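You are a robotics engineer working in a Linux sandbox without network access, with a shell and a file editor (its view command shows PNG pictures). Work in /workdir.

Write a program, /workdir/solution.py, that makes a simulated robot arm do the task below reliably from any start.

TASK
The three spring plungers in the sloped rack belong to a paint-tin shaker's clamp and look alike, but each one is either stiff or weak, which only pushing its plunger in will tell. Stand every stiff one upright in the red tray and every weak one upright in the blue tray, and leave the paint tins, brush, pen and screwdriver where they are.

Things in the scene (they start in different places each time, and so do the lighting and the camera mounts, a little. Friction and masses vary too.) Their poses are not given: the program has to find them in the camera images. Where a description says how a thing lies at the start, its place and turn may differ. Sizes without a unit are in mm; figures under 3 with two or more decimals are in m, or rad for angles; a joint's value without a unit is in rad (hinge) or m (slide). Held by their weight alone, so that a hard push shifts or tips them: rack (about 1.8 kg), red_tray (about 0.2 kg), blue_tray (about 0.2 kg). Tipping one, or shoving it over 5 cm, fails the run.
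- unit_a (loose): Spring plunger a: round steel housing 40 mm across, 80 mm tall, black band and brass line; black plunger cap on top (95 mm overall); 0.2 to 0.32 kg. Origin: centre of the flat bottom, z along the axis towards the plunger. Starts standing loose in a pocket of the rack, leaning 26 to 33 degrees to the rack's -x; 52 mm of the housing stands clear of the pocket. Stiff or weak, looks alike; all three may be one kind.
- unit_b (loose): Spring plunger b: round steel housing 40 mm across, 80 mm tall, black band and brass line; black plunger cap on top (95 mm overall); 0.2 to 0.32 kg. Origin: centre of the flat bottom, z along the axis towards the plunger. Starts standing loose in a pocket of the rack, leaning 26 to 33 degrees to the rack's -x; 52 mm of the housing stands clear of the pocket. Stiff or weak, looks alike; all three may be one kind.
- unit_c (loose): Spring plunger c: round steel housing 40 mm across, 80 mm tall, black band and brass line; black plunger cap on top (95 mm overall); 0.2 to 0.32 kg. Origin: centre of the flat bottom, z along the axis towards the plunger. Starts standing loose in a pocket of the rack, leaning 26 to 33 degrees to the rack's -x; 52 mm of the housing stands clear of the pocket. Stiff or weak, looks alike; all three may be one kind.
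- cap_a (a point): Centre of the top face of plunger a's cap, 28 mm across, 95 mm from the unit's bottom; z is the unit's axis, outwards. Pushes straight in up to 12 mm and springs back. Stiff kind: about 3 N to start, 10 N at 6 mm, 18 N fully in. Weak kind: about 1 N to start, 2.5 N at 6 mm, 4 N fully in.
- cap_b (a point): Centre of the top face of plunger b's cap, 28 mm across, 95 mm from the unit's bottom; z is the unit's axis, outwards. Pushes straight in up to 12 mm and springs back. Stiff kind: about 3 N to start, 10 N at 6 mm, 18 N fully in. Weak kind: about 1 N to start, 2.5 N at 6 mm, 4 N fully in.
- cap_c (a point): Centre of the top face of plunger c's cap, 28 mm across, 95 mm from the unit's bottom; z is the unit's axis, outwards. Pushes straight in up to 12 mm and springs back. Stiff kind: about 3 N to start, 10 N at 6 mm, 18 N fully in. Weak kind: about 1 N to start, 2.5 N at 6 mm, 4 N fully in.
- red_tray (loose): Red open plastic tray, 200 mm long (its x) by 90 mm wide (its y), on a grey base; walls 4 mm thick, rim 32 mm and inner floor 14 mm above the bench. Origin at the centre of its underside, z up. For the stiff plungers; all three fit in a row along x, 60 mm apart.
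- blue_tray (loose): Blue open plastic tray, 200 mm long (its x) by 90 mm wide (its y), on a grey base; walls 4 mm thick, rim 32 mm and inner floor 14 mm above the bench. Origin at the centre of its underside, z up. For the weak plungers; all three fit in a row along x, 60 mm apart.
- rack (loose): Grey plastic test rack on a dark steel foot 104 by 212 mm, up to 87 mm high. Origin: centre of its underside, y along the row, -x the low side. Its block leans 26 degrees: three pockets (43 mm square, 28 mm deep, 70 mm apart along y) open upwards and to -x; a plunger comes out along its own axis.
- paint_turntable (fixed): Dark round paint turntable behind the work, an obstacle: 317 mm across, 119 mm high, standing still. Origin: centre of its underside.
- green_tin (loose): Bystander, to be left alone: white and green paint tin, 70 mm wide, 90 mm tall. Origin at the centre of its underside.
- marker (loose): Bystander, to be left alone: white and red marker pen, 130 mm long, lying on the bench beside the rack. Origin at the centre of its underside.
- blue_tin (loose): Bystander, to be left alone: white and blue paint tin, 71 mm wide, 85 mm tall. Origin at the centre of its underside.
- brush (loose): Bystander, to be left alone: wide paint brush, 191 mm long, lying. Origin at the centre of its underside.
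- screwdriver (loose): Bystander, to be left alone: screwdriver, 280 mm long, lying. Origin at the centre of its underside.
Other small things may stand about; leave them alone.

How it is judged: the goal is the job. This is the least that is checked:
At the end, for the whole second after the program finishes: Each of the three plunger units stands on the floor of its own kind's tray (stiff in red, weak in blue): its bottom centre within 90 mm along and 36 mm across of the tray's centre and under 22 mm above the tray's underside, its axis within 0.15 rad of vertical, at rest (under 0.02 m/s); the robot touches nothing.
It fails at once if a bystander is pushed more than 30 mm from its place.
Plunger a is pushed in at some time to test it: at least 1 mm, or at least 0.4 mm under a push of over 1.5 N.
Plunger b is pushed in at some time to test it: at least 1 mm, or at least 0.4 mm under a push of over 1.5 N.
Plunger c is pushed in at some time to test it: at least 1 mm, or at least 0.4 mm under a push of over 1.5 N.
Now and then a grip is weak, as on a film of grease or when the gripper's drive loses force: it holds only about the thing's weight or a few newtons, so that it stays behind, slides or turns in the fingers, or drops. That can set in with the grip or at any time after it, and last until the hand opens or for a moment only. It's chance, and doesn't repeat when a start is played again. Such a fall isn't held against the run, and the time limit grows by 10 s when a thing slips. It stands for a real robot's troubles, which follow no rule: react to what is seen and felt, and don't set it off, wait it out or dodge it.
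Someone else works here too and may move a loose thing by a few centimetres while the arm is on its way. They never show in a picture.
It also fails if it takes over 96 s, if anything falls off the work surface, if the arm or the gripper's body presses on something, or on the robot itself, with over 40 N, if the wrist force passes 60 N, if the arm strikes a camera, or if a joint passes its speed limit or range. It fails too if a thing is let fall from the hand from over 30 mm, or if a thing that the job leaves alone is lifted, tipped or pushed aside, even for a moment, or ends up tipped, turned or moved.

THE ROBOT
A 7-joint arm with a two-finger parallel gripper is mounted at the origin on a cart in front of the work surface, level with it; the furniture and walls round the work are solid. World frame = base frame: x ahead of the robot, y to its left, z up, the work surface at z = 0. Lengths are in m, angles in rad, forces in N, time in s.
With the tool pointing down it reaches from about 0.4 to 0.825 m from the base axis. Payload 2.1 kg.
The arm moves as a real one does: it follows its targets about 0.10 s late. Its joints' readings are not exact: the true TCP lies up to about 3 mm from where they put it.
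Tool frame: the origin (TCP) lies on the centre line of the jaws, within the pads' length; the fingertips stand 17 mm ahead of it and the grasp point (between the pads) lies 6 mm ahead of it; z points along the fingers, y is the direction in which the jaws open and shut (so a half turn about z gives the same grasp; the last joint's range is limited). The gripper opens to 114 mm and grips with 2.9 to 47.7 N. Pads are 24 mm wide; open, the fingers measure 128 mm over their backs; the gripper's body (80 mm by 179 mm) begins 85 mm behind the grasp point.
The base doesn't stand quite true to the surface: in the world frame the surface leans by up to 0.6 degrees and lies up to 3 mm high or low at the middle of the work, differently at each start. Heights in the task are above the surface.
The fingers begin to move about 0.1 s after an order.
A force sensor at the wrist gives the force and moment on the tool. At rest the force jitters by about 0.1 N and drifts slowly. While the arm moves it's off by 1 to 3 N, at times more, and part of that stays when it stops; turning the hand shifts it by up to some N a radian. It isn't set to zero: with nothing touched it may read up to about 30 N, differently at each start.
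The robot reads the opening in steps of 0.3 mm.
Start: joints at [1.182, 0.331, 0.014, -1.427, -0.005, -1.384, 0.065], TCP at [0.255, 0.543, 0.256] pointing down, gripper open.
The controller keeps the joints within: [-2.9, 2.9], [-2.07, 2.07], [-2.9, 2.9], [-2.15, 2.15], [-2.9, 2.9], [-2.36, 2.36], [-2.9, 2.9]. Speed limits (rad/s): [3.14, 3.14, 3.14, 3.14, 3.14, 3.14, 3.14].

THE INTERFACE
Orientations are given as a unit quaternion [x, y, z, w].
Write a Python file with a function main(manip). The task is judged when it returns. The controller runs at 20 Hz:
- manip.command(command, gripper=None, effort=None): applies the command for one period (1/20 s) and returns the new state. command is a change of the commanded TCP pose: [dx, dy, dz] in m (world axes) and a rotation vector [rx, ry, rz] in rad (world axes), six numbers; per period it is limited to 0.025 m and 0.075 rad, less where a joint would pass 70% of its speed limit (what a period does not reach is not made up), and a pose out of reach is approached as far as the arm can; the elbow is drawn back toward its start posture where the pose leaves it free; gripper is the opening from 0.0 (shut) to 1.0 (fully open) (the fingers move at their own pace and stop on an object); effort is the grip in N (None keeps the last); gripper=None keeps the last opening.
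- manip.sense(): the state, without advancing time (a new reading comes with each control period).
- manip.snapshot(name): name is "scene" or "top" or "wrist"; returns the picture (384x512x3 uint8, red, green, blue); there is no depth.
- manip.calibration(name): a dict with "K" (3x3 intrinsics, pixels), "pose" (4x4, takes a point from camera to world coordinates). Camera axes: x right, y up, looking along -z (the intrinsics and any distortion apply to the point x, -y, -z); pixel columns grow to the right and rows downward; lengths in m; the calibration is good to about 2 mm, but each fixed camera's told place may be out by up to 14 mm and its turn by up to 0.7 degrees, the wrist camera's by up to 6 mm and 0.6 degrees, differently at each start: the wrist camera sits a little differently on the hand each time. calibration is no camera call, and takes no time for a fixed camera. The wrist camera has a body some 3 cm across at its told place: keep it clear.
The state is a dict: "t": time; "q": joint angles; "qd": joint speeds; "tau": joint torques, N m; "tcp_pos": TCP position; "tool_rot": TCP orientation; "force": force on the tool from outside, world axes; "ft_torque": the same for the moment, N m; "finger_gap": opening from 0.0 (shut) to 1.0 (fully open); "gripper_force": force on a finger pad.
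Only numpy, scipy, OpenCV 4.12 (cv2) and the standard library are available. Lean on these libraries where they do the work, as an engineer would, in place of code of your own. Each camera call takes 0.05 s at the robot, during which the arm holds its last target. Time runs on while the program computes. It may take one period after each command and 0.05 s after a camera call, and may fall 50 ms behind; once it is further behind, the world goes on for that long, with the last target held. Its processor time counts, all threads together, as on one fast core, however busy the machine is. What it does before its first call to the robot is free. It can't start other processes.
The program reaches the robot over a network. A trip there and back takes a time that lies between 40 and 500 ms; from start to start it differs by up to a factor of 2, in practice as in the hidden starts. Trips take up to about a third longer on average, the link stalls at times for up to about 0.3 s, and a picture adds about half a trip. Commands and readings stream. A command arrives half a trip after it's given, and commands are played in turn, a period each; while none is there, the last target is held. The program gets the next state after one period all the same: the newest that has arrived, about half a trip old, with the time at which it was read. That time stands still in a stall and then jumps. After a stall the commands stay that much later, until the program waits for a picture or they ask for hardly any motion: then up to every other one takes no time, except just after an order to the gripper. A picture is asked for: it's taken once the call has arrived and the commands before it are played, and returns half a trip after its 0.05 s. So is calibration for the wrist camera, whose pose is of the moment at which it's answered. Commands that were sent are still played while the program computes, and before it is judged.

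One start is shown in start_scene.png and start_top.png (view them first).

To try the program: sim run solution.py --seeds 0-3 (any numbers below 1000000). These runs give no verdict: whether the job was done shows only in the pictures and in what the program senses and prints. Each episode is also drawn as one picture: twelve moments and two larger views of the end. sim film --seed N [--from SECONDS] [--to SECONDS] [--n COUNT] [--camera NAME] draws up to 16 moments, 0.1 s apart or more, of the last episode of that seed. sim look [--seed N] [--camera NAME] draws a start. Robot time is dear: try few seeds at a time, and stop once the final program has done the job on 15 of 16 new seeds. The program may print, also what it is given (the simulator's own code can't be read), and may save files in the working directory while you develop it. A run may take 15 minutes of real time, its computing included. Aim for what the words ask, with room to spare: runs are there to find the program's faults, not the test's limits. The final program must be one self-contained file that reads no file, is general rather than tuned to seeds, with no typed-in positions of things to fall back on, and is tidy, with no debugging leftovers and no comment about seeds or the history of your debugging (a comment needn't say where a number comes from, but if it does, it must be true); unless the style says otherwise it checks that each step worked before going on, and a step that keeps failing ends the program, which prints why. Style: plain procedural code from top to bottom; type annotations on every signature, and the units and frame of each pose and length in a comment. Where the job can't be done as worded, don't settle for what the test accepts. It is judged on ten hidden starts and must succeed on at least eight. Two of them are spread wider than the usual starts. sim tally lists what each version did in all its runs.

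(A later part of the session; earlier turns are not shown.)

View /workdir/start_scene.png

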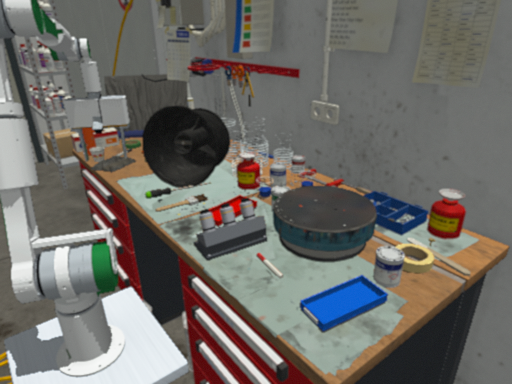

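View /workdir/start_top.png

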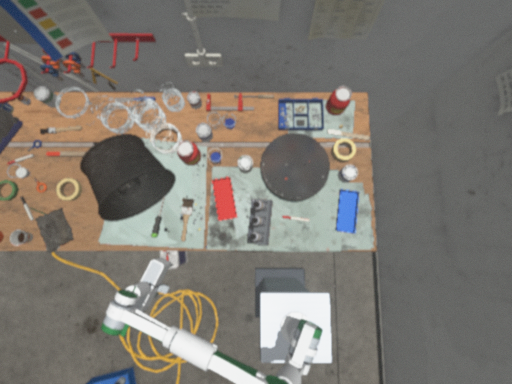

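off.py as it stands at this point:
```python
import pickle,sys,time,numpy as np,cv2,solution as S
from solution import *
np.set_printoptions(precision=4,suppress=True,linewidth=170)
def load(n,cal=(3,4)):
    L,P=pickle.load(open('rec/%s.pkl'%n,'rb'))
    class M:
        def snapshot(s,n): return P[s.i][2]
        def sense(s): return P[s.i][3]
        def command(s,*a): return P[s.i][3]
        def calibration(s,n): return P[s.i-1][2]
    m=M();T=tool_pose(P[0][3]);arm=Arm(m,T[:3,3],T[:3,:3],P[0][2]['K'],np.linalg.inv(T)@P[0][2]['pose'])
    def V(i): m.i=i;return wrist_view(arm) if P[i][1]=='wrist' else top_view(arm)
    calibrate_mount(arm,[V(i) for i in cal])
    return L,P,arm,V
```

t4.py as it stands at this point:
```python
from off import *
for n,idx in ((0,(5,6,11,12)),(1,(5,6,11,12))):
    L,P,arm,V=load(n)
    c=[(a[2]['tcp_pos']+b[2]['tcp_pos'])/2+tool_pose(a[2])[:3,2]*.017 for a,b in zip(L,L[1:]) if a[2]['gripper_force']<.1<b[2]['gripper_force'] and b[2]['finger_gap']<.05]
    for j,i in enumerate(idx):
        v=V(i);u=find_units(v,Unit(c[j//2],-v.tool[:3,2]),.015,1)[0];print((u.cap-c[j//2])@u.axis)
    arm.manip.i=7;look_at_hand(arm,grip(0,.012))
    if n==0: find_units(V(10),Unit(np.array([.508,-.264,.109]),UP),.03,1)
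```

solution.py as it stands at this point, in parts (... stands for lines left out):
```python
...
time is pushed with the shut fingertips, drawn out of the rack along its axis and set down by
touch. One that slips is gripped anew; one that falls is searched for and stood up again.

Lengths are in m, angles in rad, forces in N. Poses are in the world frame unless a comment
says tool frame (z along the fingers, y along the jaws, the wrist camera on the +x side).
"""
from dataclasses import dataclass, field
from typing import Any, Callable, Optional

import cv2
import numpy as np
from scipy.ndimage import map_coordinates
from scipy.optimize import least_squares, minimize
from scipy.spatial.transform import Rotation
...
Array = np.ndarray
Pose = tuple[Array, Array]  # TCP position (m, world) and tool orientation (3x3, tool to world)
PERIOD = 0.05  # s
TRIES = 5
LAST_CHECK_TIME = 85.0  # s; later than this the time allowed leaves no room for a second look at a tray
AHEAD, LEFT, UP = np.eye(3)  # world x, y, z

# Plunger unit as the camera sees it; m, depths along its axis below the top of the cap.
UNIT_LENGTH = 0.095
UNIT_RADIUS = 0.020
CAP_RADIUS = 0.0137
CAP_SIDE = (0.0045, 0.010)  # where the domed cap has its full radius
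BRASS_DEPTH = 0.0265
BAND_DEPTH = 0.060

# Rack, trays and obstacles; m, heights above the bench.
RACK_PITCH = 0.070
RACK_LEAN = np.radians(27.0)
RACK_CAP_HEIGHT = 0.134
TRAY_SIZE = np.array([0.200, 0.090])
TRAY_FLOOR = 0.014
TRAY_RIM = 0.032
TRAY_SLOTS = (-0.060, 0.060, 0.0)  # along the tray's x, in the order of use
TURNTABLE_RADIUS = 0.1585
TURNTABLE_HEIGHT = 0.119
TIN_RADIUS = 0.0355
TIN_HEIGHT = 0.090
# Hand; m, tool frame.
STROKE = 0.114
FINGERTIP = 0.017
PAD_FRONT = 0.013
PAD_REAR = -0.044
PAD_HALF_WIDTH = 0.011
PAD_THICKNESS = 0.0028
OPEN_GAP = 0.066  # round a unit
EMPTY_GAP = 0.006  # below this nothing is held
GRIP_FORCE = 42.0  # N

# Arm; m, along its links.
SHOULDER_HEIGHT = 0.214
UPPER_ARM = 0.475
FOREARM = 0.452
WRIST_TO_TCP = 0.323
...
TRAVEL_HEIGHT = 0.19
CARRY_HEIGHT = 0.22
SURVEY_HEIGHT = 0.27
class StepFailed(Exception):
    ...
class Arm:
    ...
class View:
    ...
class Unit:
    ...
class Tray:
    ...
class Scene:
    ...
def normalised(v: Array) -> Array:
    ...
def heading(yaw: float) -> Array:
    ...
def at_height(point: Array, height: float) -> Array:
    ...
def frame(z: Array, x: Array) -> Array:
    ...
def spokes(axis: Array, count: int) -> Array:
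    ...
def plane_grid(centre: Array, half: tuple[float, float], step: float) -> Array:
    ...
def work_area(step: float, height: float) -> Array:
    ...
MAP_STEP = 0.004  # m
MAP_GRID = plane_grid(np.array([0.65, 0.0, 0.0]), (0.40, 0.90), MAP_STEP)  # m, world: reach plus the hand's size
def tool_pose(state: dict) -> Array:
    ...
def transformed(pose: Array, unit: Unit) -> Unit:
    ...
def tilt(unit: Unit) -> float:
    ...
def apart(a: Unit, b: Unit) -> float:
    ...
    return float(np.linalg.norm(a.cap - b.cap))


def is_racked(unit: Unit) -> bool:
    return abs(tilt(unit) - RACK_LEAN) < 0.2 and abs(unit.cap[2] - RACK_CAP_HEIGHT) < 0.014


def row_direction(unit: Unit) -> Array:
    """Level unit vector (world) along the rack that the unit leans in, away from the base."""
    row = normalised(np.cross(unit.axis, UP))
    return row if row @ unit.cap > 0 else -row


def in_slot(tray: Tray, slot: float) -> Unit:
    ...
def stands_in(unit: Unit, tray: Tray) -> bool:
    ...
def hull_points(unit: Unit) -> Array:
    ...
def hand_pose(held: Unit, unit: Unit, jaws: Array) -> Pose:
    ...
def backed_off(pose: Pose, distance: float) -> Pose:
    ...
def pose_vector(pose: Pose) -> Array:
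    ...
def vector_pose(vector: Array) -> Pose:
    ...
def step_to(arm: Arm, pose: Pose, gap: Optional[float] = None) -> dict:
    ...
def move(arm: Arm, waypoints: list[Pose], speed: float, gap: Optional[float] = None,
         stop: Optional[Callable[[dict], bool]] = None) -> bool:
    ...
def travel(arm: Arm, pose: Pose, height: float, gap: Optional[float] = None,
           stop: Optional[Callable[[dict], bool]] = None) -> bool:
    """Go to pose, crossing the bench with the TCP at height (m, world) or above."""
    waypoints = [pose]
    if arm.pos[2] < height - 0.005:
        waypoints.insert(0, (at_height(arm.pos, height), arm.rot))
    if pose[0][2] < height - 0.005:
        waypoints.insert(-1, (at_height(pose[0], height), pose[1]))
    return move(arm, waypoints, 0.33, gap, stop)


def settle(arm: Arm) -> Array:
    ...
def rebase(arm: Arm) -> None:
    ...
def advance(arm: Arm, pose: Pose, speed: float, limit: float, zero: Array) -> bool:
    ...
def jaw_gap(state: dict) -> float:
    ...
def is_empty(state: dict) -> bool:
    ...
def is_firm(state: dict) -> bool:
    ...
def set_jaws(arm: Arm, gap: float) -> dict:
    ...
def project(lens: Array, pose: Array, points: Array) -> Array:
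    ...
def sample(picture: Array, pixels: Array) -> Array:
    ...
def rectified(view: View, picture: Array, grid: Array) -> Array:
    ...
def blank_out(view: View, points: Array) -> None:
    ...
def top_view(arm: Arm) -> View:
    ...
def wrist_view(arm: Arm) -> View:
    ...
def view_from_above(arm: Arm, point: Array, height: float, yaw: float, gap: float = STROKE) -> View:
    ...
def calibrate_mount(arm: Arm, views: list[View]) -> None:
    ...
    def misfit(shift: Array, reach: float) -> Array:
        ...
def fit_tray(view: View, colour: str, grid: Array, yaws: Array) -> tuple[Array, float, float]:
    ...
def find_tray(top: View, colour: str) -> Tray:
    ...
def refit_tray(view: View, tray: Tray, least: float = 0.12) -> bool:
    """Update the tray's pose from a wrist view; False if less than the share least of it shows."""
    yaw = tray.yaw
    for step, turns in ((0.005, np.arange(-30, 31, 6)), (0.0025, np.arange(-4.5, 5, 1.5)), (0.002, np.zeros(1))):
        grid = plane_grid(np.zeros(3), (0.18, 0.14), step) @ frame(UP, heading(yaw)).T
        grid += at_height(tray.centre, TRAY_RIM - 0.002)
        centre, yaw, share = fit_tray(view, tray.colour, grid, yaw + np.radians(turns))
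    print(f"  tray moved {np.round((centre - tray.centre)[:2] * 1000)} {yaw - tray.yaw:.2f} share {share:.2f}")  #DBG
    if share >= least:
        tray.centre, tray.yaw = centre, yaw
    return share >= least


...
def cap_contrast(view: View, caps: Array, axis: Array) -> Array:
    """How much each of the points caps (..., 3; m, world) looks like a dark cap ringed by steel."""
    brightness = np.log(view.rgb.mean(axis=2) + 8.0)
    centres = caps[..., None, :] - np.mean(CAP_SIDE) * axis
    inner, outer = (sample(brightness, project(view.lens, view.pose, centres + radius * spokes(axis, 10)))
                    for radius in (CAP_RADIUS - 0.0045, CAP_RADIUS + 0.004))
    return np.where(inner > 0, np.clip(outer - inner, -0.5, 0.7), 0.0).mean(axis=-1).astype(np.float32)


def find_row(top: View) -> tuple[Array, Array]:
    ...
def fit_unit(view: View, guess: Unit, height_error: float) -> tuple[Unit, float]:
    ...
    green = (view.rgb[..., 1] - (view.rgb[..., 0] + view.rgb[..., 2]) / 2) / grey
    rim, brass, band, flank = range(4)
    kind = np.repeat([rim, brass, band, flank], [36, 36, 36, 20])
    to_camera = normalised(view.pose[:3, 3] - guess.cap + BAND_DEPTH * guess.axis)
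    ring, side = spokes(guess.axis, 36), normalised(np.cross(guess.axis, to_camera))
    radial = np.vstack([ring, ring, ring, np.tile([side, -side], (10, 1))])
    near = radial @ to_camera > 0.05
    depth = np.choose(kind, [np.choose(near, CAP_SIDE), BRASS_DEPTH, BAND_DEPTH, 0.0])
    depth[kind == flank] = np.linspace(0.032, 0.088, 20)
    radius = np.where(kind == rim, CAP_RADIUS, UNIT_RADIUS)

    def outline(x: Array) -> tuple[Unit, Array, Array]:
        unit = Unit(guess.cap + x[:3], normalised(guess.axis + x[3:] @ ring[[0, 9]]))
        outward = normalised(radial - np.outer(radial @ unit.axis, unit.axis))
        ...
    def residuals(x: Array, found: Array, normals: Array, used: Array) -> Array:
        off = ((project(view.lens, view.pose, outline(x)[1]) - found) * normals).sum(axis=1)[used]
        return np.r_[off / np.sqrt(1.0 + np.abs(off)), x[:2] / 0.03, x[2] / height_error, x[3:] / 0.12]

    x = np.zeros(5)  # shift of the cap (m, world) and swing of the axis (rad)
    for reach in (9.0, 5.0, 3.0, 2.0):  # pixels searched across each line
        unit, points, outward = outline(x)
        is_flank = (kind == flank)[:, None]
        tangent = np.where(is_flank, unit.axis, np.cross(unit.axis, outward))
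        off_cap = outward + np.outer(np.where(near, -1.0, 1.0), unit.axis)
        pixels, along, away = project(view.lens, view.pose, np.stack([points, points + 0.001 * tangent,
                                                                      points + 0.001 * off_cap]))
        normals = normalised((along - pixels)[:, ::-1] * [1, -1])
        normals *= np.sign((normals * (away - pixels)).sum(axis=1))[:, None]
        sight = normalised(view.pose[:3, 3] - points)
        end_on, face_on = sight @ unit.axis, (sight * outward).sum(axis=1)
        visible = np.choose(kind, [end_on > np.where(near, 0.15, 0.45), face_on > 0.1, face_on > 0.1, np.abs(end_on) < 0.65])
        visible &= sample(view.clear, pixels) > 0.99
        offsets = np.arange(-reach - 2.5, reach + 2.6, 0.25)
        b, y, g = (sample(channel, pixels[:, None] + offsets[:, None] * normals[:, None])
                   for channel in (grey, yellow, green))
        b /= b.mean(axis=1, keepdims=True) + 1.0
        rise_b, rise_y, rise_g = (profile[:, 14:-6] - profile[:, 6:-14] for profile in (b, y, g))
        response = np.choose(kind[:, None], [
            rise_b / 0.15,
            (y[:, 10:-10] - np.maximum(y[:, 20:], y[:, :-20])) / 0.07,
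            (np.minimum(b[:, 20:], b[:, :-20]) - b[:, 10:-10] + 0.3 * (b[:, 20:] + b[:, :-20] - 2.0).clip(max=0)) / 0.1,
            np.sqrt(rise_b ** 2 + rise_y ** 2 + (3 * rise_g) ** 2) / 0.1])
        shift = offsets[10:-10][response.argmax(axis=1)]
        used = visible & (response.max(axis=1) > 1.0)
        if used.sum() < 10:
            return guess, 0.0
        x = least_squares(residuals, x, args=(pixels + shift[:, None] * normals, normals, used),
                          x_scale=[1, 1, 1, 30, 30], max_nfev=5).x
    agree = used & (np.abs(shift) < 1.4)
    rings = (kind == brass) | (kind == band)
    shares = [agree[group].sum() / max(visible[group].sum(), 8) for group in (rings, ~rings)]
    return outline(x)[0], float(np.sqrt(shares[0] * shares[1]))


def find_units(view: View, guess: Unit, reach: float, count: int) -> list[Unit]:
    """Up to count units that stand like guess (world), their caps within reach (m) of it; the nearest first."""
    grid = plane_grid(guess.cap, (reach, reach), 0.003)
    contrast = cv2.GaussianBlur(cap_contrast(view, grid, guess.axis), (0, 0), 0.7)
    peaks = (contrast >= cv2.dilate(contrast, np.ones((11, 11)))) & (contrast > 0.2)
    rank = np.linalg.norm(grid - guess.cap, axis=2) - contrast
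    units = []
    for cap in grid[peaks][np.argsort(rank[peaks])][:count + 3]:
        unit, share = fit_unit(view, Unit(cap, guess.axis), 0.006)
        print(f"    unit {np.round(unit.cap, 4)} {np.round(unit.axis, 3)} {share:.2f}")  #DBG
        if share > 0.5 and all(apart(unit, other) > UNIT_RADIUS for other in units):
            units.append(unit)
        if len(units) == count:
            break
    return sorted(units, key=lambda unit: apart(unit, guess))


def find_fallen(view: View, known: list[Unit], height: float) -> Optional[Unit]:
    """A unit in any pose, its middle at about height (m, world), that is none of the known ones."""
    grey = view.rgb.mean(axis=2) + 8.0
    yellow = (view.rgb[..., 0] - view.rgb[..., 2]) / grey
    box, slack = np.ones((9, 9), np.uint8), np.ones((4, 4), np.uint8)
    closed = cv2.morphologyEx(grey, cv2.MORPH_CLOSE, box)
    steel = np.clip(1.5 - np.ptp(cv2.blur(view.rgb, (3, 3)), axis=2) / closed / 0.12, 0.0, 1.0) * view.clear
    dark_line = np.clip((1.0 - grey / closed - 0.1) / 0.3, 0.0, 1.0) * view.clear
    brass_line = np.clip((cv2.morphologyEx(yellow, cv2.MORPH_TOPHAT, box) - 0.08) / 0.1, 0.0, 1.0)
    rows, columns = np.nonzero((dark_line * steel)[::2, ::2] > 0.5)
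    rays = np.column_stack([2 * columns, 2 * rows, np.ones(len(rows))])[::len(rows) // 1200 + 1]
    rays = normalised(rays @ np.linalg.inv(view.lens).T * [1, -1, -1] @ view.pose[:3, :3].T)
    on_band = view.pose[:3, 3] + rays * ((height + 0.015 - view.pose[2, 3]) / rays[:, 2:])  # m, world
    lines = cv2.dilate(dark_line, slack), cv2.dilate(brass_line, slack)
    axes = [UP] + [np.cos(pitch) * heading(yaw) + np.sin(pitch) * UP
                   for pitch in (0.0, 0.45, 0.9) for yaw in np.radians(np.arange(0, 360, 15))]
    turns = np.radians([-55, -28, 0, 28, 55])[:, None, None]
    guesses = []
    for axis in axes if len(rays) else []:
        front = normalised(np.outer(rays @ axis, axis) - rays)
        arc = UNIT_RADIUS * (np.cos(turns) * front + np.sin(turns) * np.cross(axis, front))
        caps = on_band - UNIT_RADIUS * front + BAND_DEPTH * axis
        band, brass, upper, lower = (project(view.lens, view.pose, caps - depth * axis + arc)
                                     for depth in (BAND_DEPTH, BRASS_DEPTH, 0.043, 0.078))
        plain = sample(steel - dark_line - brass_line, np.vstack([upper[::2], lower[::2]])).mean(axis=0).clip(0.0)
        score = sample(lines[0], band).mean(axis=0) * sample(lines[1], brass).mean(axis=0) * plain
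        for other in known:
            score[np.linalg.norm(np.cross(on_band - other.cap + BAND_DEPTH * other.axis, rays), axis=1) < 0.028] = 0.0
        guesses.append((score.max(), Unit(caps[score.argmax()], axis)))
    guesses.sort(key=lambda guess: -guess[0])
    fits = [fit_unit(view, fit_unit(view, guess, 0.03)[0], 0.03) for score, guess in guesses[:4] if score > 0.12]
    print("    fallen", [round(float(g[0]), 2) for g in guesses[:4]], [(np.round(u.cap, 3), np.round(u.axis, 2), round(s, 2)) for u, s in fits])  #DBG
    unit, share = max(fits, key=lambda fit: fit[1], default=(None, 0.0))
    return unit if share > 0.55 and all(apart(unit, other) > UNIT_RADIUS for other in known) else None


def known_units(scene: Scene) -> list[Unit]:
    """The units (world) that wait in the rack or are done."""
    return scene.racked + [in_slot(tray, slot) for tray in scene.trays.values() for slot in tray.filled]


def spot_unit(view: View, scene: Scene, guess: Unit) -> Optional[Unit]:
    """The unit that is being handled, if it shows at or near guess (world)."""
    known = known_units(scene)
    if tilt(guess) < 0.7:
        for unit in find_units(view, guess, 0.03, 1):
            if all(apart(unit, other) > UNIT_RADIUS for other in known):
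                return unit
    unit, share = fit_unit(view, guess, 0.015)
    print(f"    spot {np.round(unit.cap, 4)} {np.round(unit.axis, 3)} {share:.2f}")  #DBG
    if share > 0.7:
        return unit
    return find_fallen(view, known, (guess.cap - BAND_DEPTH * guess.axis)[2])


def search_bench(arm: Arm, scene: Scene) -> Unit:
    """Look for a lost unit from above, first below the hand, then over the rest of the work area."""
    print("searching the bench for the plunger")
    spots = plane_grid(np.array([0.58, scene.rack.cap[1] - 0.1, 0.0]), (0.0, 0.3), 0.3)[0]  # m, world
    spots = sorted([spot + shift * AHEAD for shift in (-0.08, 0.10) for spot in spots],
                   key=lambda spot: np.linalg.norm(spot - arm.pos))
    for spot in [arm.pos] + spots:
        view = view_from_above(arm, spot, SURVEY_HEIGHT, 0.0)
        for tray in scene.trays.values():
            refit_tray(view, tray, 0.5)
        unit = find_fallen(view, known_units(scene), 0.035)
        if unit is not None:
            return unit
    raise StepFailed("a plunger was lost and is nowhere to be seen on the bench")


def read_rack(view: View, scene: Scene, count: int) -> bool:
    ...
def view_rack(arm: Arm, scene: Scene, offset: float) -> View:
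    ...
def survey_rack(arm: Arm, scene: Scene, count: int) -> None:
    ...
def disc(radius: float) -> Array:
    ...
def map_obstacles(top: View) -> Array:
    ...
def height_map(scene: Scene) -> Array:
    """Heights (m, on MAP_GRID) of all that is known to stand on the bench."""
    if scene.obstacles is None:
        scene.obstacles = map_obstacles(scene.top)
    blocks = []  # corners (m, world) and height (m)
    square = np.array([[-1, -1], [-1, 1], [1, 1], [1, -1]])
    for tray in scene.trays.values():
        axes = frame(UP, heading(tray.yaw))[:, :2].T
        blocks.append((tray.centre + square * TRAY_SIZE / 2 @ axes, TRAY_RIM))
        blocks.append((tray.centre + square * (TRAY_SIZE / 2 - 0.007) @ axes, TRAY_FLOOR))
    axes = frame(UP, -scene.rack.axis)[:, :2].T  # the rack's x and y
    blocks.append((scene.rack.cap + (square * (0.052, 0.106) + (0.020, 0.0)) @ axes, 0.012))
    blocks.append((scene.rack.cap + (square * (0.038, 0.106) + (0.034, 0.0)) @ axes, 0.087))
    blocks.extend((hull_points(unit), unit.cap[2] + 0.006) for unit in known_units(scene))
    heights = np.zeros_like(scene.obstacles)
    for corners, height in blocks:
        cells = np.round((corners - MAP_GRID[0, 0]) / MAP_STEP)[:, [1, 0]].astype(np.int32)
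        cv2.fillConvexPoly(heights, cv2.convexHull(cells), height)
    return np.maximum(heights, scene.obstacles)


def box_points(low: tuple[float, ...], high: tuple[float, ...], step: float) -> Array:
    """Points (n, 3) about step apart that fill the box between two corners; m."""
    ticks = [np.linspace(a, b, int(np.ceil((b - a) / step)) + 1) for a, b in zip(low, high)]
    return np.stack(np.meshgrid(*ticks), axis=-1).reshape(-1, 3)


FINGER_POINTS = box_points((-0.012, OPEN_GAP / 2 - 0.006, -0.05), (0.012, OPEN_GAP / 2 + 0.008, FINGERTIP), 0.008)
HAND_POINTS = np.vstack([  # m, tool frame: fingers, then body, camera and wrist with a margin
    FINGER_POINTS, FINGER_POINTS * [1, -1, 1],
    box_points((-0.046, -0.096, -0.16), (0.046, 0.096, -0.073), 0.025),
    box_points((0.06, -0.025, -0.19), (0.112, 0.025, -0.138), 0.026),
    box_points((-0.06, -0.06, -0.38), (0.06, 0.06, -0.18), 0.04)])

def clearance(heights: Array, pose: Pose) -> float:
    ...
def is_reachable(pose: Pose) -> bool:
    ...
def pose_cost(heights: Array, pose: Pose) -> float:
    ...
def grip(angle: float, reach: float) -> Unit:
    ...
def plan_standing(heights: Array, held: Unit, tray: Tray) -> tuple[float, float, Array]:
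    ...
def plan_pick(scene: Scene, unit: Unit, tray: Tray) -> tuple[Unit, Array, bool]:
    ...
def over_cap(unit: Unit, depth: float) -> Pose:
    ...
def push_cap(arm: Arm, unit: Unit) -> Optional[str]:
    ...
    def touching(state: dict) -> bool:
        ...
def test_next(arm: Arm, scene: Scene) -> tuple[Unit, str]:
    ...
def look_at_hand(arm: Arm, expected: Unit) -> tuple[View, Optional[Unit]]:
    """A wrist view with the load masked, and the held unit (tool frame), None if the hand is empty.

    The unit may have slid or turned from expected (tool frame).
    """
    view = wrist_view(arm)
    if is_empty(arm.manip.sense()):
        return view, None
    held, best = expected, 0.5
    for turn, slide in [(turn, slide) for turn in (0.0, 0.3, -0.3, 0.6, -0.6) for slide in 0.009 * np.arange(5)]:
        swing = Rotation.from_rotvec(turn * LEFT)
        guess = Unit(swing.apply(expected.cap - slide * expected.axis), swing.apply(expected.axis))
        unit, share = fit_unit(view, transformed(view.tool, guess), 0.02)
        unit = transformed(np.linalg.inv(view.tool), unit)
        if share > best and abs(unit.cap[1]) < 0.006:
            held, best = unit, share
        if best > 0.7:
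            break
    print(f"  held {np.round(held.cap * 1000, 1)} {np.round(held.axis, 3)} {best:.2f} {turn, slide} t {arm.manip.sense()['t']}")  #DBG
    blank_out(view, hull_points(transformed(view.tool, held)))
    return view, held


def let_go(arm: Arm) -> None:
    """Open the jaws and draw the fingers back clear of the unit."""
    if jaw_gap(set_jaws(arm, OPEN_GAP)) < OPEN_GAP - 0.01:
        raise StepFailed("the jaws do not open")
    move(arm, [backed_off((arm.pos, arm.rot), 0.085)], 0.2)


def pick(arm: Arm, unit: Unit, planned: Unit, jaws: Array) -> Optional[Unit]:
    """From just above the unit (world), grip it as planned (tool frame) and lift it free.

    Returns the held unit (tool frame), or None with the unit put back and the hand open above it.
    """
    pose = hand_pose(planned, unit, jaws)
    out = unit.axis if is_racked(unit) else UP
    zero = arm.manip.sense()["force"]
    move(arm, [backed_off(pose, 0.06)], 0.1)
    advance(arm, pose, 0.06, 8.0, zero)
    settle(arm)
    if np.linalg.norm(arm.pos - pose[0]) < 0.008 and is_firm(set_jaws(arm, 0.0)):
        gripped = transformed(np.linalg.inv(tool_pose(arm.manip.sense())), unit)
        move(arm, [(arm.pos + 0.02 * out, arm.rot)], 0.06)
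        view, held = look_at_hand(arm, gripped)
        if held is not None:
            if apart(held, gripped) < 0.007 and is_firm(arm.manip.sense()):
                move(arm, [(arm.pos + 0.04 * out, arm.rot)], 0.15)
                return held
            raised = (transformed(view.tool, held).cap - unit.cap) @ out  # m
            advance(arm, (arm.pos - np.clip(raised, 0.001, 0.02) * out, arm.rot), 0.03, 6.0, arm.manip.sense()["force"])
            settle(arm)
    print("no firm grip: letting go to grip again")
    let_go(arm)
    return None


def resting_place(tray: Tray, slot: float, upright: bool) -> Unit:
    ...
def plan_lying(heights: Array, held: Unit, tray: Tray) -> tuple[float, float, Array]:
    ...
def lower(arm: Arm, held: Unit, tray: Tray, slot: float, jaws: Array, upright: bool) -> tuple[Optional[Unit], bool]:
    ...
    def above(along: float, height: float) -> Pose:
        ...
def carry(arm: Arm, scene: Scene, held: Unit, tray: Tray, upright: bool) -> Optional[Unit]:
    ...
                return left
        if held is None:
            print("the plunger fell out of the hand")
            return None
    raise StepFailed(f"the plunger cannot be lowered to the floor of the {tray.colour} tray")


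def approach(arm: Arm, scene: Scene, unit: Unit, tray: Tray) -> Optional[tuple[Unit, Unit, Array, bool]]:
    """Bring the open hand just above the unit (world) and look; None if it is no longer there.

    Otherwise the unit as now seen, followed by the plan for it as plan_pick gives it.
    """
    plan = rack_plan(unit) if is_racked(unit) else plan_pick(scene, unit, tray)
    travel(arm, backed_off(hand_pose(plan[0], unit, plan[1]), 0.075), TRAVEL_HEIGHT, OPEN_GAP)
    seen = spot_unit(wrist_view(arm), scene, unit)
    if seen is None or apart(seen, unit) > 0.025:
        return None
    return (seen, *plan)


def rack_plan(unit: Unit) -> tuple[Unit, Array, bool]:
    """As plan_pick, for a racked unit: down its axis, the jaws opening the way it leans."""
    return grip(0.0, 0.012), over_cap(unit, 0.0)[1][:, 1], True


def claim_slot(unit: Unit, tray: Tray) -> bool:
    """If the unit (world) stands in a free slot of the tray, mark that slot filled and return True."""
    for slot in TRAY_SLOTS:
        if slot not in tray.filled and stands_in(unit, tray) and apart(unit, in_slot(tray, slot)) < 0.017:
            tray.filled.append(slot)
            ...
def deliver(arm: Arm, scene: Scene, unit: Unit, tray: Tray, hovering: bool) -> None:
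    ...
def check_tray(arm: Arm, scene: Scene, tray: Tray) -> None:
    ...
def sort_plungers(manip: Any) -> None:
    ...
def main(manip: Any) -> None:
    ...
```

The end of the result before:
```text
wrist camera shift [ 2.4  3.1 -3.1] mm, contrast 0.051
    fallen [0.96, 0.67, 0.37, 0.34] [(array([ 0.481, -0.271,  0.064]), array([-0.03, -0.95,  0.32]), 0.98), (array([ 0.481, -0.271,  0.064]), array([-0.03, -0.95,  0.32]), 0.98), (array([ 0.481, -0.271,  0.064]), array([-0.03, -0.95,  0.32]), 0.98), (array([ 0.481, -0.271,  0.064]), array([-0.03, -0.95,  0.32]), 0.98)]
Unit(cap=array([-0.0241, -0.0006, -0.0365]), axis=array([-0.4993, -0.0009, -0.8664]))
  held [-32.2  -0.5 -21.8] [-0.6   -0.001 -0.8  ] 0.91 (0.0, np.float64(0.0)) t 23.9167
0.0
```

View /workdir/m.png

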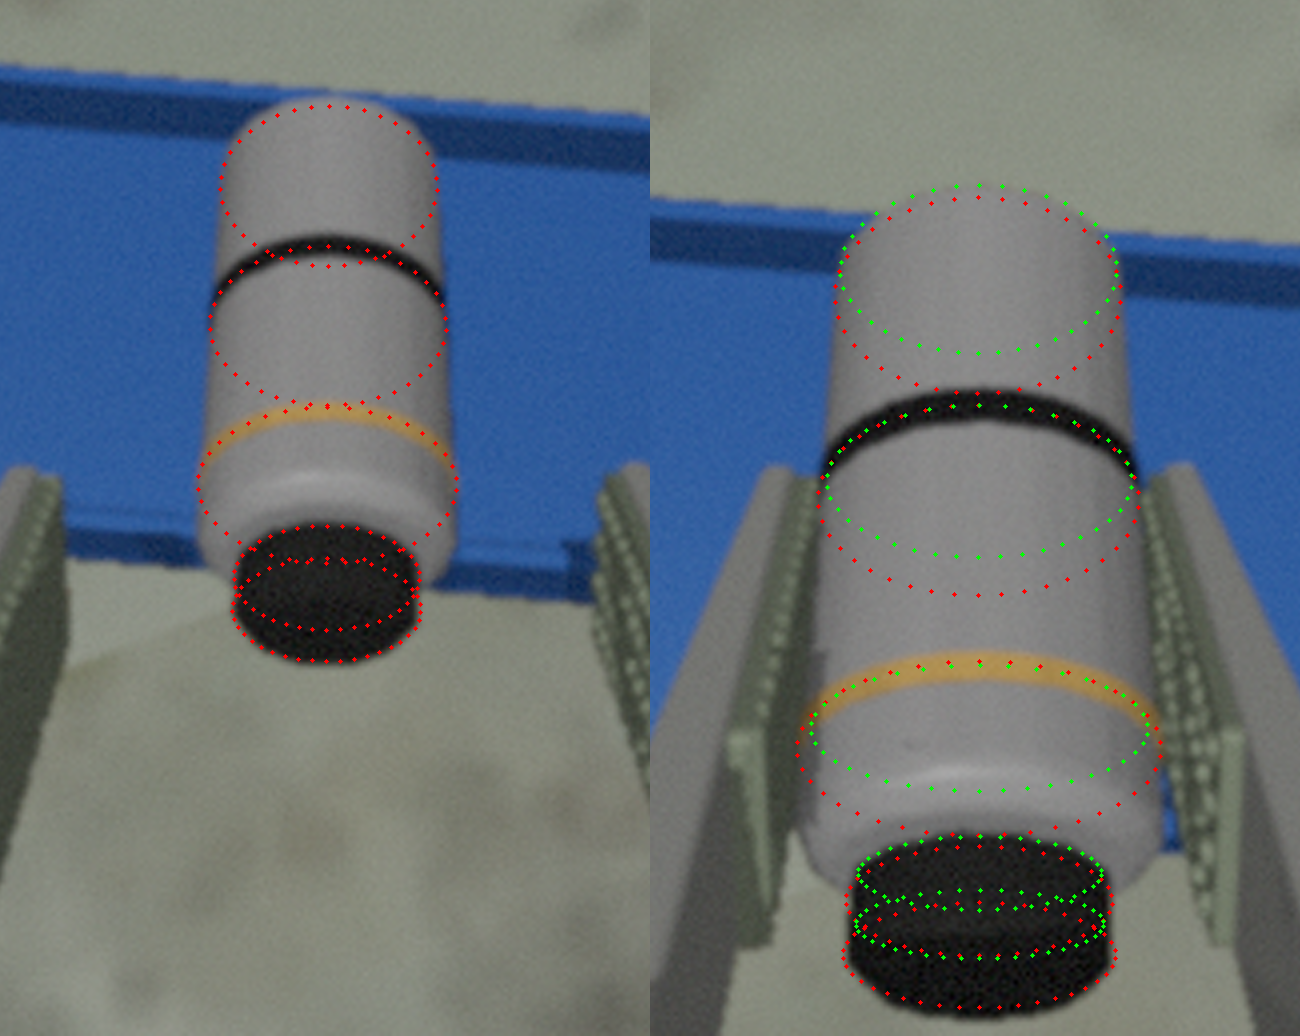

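```bash
cd /workdir; python3 - <<'E'
s=open('solution.py').read()
def rep(a,b):
    global s
    assert a in s,a
    s=s.replace(a,b)
def between(a,b,new):
    global s
    i=s.index(a);j=s.index(b,i);s=s[:i]+new+s[j:]
rep("CAP_SIDE = (0.0045, 0.010)  # where the domed cap has its full radius","CAP_SIDE = np.array([[0.002, 0.012], [0.0045, 0.010]])  # its outline's top and foot: seen from the side, end on")
rep("np.mean(CAP_SIDE)","CAP_SIDE.mean()")
rep("""    depth = np.choose(kind, [np.choose(near, CAP_SIDE), BRASS""","""    facing = to_camera @ guess.axis
    cap_side = [np.interp(facing, (0.55, 0.85), limits) for limits in CAP_SIDE.T]
    line_width = 0.003 * np.sqrt(1.0 - facing ** 2) * view.lens[0, 0] / np.linalg.norm(view.pose[:3, 3] - guess.cap)
    zoom = np.clip(line_width / 3.0, 1.0, 3.0)  # widens the line filters for a unit seen from close by
    depth = np.choose(kind, [np.choose(near, cap_side), BRASS""")
rep("""[end_on > np.where(near, 0.15, 0.45), face_on""","""[end_on > 0.1, face_on""")
rep("offsets = np.arange(-reach - 2.5, reach + 2.6, 0.25)","offsets = zoom * np.arange(-reach - 2.5, reach + 2.6, 0.25)")
rep("(np.abs(shift) < 1.4)","(np.abs(shift) < 1.4 * zoom)")
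rep("OPEN_GAP = 0.066","OPEN_GAP = 0.056")
rep("box_points((-0.012, OPEN_GAP / 2 - 0.006, -0.05), (0.012, OPEN_GAP / 2 + 0.008, FINGERTIP), 0.008)","box_points((-0.012, UNIT_RADIUS, -0.05), (0.012, OPEN_GAP / 2 + 0.007, FINGERTIP), 0.006)")
rep("TRAY_SIZE / 2 - 0.007","TRAY_SIZE / 2 - 0.005")
rep("OPEN_GAP - 0.01:","OPEN_GAP - 0.008:")
# search
rep('''    """A unit in any pose, its middle at about height (m, world), that is none of the known ones."""
''','''    """A unit in any pose, its middle at about height (m, world), that is none of the known ones."""
    unknown = View(view.rgb, view.lens, view.pose, view.tool, view.clear.copy())
    for other in known:
        blank_out(unknown, hull_points(other))
''')
rep("0.0, 1.0) * view.clear\n    brass_line","0.0, 1.0) * unknown.clear\n    brass_line")
between("        for other in known:\n            score[","        guesses.append","")
between("    fits = [fit_unit(view, fit_unit","def known_units",'''    for _, guess in guesses[:5]:
        unit, share = fit_unit(view, guess, 0.03)
        unit, share = fit_unit(view, unit, 0.03) if share > 0.2 else (unit, share)
        print("    fallen", round(float(_), 2), np.round(unit.cap, 3), np.round(unit.axis, 2), round(share, 2))  #DBG
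        if share > 0.7 and is_new(unit, known):
            return above_bench(view, unit)
    return None


''')
rep("def row_direction",'''def is_new(unit: Unit, known: list[Unit]) -> bool:
    return all(apart(unit, other) > 1.5 * UNIT_RADIUS for other in known)


def row_direction''')
rep("if share > 0.5 and all(apart(unit, other) > UNIT_RADIUS for other in units):","if share > 0.5 and is_new(unit, units):")
rep("if all(apart(unit, other) > UNIT_RADIUS for other in known):","if is_new(unit, known):")
rep("def find_fallen",'''def above_bench(view: View, unit: Unit) -> Unit:
    """The unit (world), drawn towards the camera as far as it seems sunk into the bench."""
    sunk = UNIT_RADIUS * np.sin(tilt(unit)) - min(unit.cap[2], (unit.cap - UNIT_LENGTH * unit.axis)[2])  # m
    sight = view.pose[:3, 3] - unit.cap
    return Unit(unit.cap + max(sunk, 0.0) * sight / sight[2], unit.axis)


def find_fallen''')
rep("""    if share > 0.7:
        return unit
    return find_fallen""","""    if share > 0.75 and is_new(unit, known):
        return above_bench(view, unit)
    return find_fallen""")
rep("""        unit = find_fallen(view, known_units(scene), 0.035)
        if unit is not None:
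            return unit
""","""        known = known_units(scene)
        standing = Unit(at_height(view.tool[:3, 3], UNIT_LENGTH + TRAY_FLOOR / 2), UP)
        for unit in find_units(view, standing, 0.15, 3, known) or [find_fallen(view, known, 0.035)]:
            if unit is not None:
                return unit
""")
between("def find_units","    grid = plane",'''def find_units(view: View, guess: Unit, reach: float, count: int, known: Sequence[Unit] = ()) -> list[Unit]:
    """Up to count units, none of the known ones, that stand like guess with their caps within reach (m) of it.

    All are in the world frame; the nearest to guess comes first.
    """
''')
rep("if share > 0.5 and is_new(unit, units):","if share > 0.5 and is_new(unit, [*units, *known]):")
rep("Callable, Optional","Callable, Optional, Sequence")
rep("""        for unit in find_units(view, guess, 0.03, 1):
            if is_new(unit, known):
                return unit
""","""        for unit in find_units(view, guess, 0.03, 1, known):
            return unit
""")
rep("""    blank_out(view, hull_points(transformed(view.tool, held)))
    return view, held""","""    blank_out(view, hull_points(transformed(view.tool, held)))
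    return view, None if is_empty(arm.manip.sense()) else held""")
rep("""    if is_empty(arm.manip.sense()):
        return view, None
    held, best = expected, 0.5
""","""    held, best = expected, 0.5
""")
rep("""0.009 * np.arange(5)]:
""","""0.009 * np.arange(5)]:
        if best > 0.8 or is_empty(arm.manip.sense()):
            break
""")
rep("""        if best > 0.7:
            break
""","")
rep("if apart(held, gripped) < 0.007 and","if apart(held, gripped) < (0.007 if is_racked(unit) else 0.015) and")
between("def approach","def rack_plan",'''def approach(arm: Arm, scene: Scene, unit: Unit, tray: Tray) -> Optional[tuple[Unit, Unit, Array, bool]]:
    """Bring the open hand just above the unit (world) and look; None if it does not show there.

    Otherwise the unit as now seen, followed by the plan for it as plan_pick gives it.
    """
    for _ in range(TRIES):
        plan = rack_plan(unit) if is_racked(unit) else plan_pick(scene, unit, tray)
        travel(arm, backed_off(hand_pose(plan[0], unit, plan[1]), 0.08), TRAVEL_HEIGHT, OPEN_GAP)
        seen = spot_unit(wrist_view(arm), scene, unit)
        if seen is None:
            break
        if apart(seen, unit) < 0.015 and seen.axis @ unit.axis > np.cos(0.2):
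            return (seen, *plan)
        unit = seen
    return None


''')
rep("""    if arm.pos[2] < height - 0.005:
        waypoints""","""    height = height if np.linalg.norm((pose[0] - arm.pos)[:2]) > 0.03 or (pose[1] * arm.rot).sum() < 2.9 else 0.0
    if arm.pos[2] < height - 0.005:
        waypoints""")
open('solution.py','w').write(s)
E
cat > t7.py <<'E'
from off import *
import io,contextlib
L,P,arm,V=load(1425472)
for i in (10,11,14,17):
    if i==10: u=find_fallen(V(10),[],.04);g=transformed(np.linalg.inv(tool_pose(min(L,key=lambda l:abs(l[2]['t']-23.05))[2])),u);print(g)
    else: arm.manip.i=i;look_at_hand(arm,g)
L,P,arm,V=load(1)
for i in (8,14,20,23,24,26): find_fallen(V(i),[],.035)
L,P,arm,V=load(1517949)
known=[Unit(np.array(c),np.array([-.14,.42,.897])) for c in ([.465,.243,.133],[.531,.264,.133])]
for i in (10,11,14,15): v=V(i);print(i,find_units(v,Unit(at_height(v.tool[:3,3],.102),UP),.15,3,known));find_fallen(v,known,.035)
for i,p in enumerate(P):
    if p[0]=='pic' and 52<p[3]['t']<76 and .2<p[3]['finger_gap']<.4: arm.manip.i=i;look_at_hand(arm,grip(np.pi/2,.012 if p[3]['t']<62 else .001))
E
python3 t7.py | sed 's/array//g'; python3 t4.py
```

```text
wrist camera shift [ 2.4  3.1 -3.1] mm, contrast 0.051
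    fallen 0.96 [ 0.481 -0.268  0.055] [-0.03 -0.97  0.25] 1.0
Unit(cap=([-0.0282, -0.0006, -0.0283]), axis=([-0.5649, -0.0004, -0.8252]))
  held [-27.3  -0.5 -31.9] [-0.555 -0.001 -0.832] 0.93 (0.0, np.float64(0.009)) t 23.9167
  held [-27.7  -0.3 -31.7] [-0.551  0.003 -0.834] 0.93 (0.0, np.float64(0.009)) t 30.8333
  held [-26.6  -0.6 -32.2] [-0.557 -0.004 -0.83 ] 0.94 (0.0, np.float64(0.009)) t 37.525
wrist camera shift [1.3 3.3 0.9] mm, contrast 0.045
    fallen 0.89 [0.492 0.409 0.049] [ 0.07 -0.97  0.22] 1.0
    fallen 0.96 [ 0.521 -0.244  0.061] [ 0.23 -0.83  0.5 ] 0.98
    fallen 0.98 [0.5   0.412 0.051] [ 0.06 -0.97  0.25] 0.94
    fallen 0.99 [ 0.521 -0.243  0.059] [ 0.24 -0.84  0.49] 0.98
    fallen 0.96 [ 0.525 -0.244  0.066] [ 0.25 -0.8   0.54] 0.94
    fallen 1.0 [0.5   0.412 0.054] [ 0.06 -0.97  0.22] 0.98
wrist camera shift [0.2 1.2 1.5] mm, contrast 0.056
    unit [0.4751 0.3651 0.1044] [-0.012  0.004  1.   ] 0.97
    unit [0.5321 0.2568 0.1198] [0.05  0.087 0.995] 0.00
    unit [0.4615 0.2355 0.1208] [-0.1    0.312  0.945] 0.55
    unit [0.4819 0.3119 0.102 ] [0. 0. 1.] 0.00
    unit [0.5051 0.2797 0.1104] [0.019 0.017 1.   ] 0.00
    unit [0.3943 0.4704 0.1026] [ 0.01  -0.012  1.   ] 0.00
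10 [Unit(cap=([0.4751, 0.3651, 0.1044]), axis=([-0.0118,  0.0037,  0.9999]))]
    fallen 0.73 [0.532 0.263 0.128] [-0.15  0.44  0.88] 0.92
    fallen 0.65 [0.53  0.261 0.133] [-0.37  0.08  0.93] 0.33
    fallen 0.56 [0.53  0.261 0.13 ] [-0.36  0.09  0.93] 0.33
    fallen 0.51 [0.53  0.262 0.134] [-0.41  0.07  0.91] 0.4
    fallen 0.42 [0.527 0.206 0.021] [-1.   -0.02 -0.05] 0.2
    unit [0.4747 0.3629 0.1043] [-0.002  0.     1.   ] 0.96
    unit [0.5141 0.5965 0.0997] [0.011 0.194 0.981] 0.00
    unit [0.4281 0.5602 0.102 ] [0. 0. 1.] 0.00
    unit [0.4718 0.5858 0.1054] [ 0.077 -0.015  0.997] 0.00
    unit [0.5642 0.4784 0.1031] [0.009 0.024 1.   ] 0.00
    unit [0.5671 0.4941 0.1015] [0.012 0.016 1.   ] 0.00
11 [Unit(cap=([0.4747, 0.3629, 0.1043]), axis=([-0.0017,  0.0002,  1.    ]))]
    fallen 0.65 [0.524 0.226 0.076] [-0.93 -0.23  0.3 ] 0.2
    fallen 0.58 [0.525 0.248 0.115] [-0.55 -0.09  0.83] 0.19
    fallen 0.55 [0.523 0.238 0.062] [-0.96 -0.28  0.05] 0.43
    fallen 0.49 [0.53  0.267 0.143] [-0.69  0.18  0.7 ] 0.36
    fallen 0.46 [0.521 0.233 0.061] [-0.93 -0.32  0.17] 0.27
    unit [0.4756 0.365  0.1036] [-0.016 -0.012  1.   ] 0.91
    unit [0.4628 0.2343 0.12  ] [-0.041  0.126  0.991] 0.40
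    unit [0.5332 0.2568 0.1193] [0.    0.031 1.   ] 0.00
    unit [0.4949 0.2768 0.1104] [0.055 0.006 0.998] 0.00
    unit [0.4778 0.3093 0.102 ] [0. 0. 1.] 0.00
    unit [0.48   0.2719 0.1104] [0.019 0.03  0.999] 0.00
14 [Unit(cap=([0.4756, 0.365 , 0.1036]), axis=([-0.0161, -0.0118,  0.9998]))]
    fallen 0.39 [0.465 0.242 0.133] [-0.14  0.43  0.89] 0.96
    fallen 0.35 [0.532 0.262 0.124] [-0.13  0.5   0.86] 0.86
    fallen 0.28 [0.514 0.45  0.068] [-0.01 -0.98  0.18] 0.15
    fallen 0.25 [0.531 0.26  0.128] [-0.36  0.08  0.93] 0.52
    fallen 0.2 [0.466 0.257 0.055] [-0.15  0.98  0.11] 0.09
    unit [0.4746 0.3632 0.1047] [-0.002  0.001  1.   ] 1.00
    unit [0.5144 0.5961 0.1006] [0.025 0.189 0.982] 0.00
    unit [0.4318 0.5594 0.102 ] [0. 0. 1.] 0.00
    unit [0.4725 0.5853 0.1063] [ 0.088 -0.021  0.996] 0.00
    unit [0.5644 0.4784 0.1029] [0.016 0.019 1.   ] 0.00
    unit [0.5668 0.4945 0.1028] [-0.018  0.121  0.992] 0.00
15 [Unit(cap=([0.4746, 0.3632, 0.1047]), axis=([-0.0022,  0.0011,  1.    ]))]
    fallen 0.55 [0.525 0.258 0.131] [-0.75 -0.12  0.66] 0.3
    fallen 0.54 [0.524 0.244 0.106] [-0.43  0.15  0.89] 0.43
    fallen 0.5 [0.522 0.24  0.069] [-0.95 -0.28  0.1 ] 0.43
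    fallen 0.46 [0.526 0.259 0.137] [-0.73 -0.14  0.66] 0.31
    fallen 0.45 [0.522 0.24  0.074] [-0.94 -0.3   0.13] 0.42
  held [54.9 -0.3 -3.8] [ 0.999  0.001 -0.052] 0.88 (0.0, np.float64(0.009)) t 52.1083
  held [55.6 -0.4 -4.4] [ 0.999 -0.004 -0.033] 0.91 (0.0, np.float64(0.009)) t 56.7083
  held [55.6 -0.2 -4.6] [ 0.999 -0.002 -0.037] 0.92 (0.0, np.float64(0.009)) t 59.1083
  held [50.5 -0.1 16.8] [1.    0.003 0.025] 0.90 (0.0, np.float64(0.009)) t 68.85
  held [51.9  0.1 16.7] [1.    0.005 0.029] 0.90 (0.0, np.float64(0.009)) t 75.375
wrist camera shift [ 2.1 -2.5  1.5] mm, contrast 0.059
    unit [0.4861 0.2654 0.1343] [0.161 0.397 0.904] 0.98
-0.0005286557396127082
    unit [0.4868 0.2659 0.1361] [0.164 0.395 0.904] 1.00
0.0014282882646045611
    unit [0.551  0.2387 0.1344] [0.163 0.397 0.903] 0.98
-0.0008623924358128818
    unit [0.5516 0.2397 0.1361] [0.164 0.394 0.904] 1.00
0.0011933037454843693
  held [ -3.   -0.  -32.6] [-0.001  0.01  -1.   ] 1.00 (0.0, np.float64(0.009)) t 10.8333
    unit [ 0.5075 -0.264   0.1097] [-0.001 -0.015  1.   ] 0.94
wrist camera shift [1.3 3.3 0.9] mm, contrast 0.045
    unit [0.4912 0.2711 0.1335] [-0.106  0.424  0.899] 0.94
0.00023330126051152625
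    unit [0.4912 0.2718 0.1346] [-0.104  0.421  0.901] 0.95
0.0014896023747730345
    unit [0.558  0.2897 0.1315] [-0.109  0.42   0.901] 0.98
-0.0009930972123320574
    unit [0.559  0.2895 0.1335] [-0.106  0.422  0.901] 1.00
0.000593955790180541
  held [ -0.5  -0.6 -39. ] [-0.009 -0.005 -1.   ] 0.96 (0.0, np.float64(0.009)) t 11.4583
```

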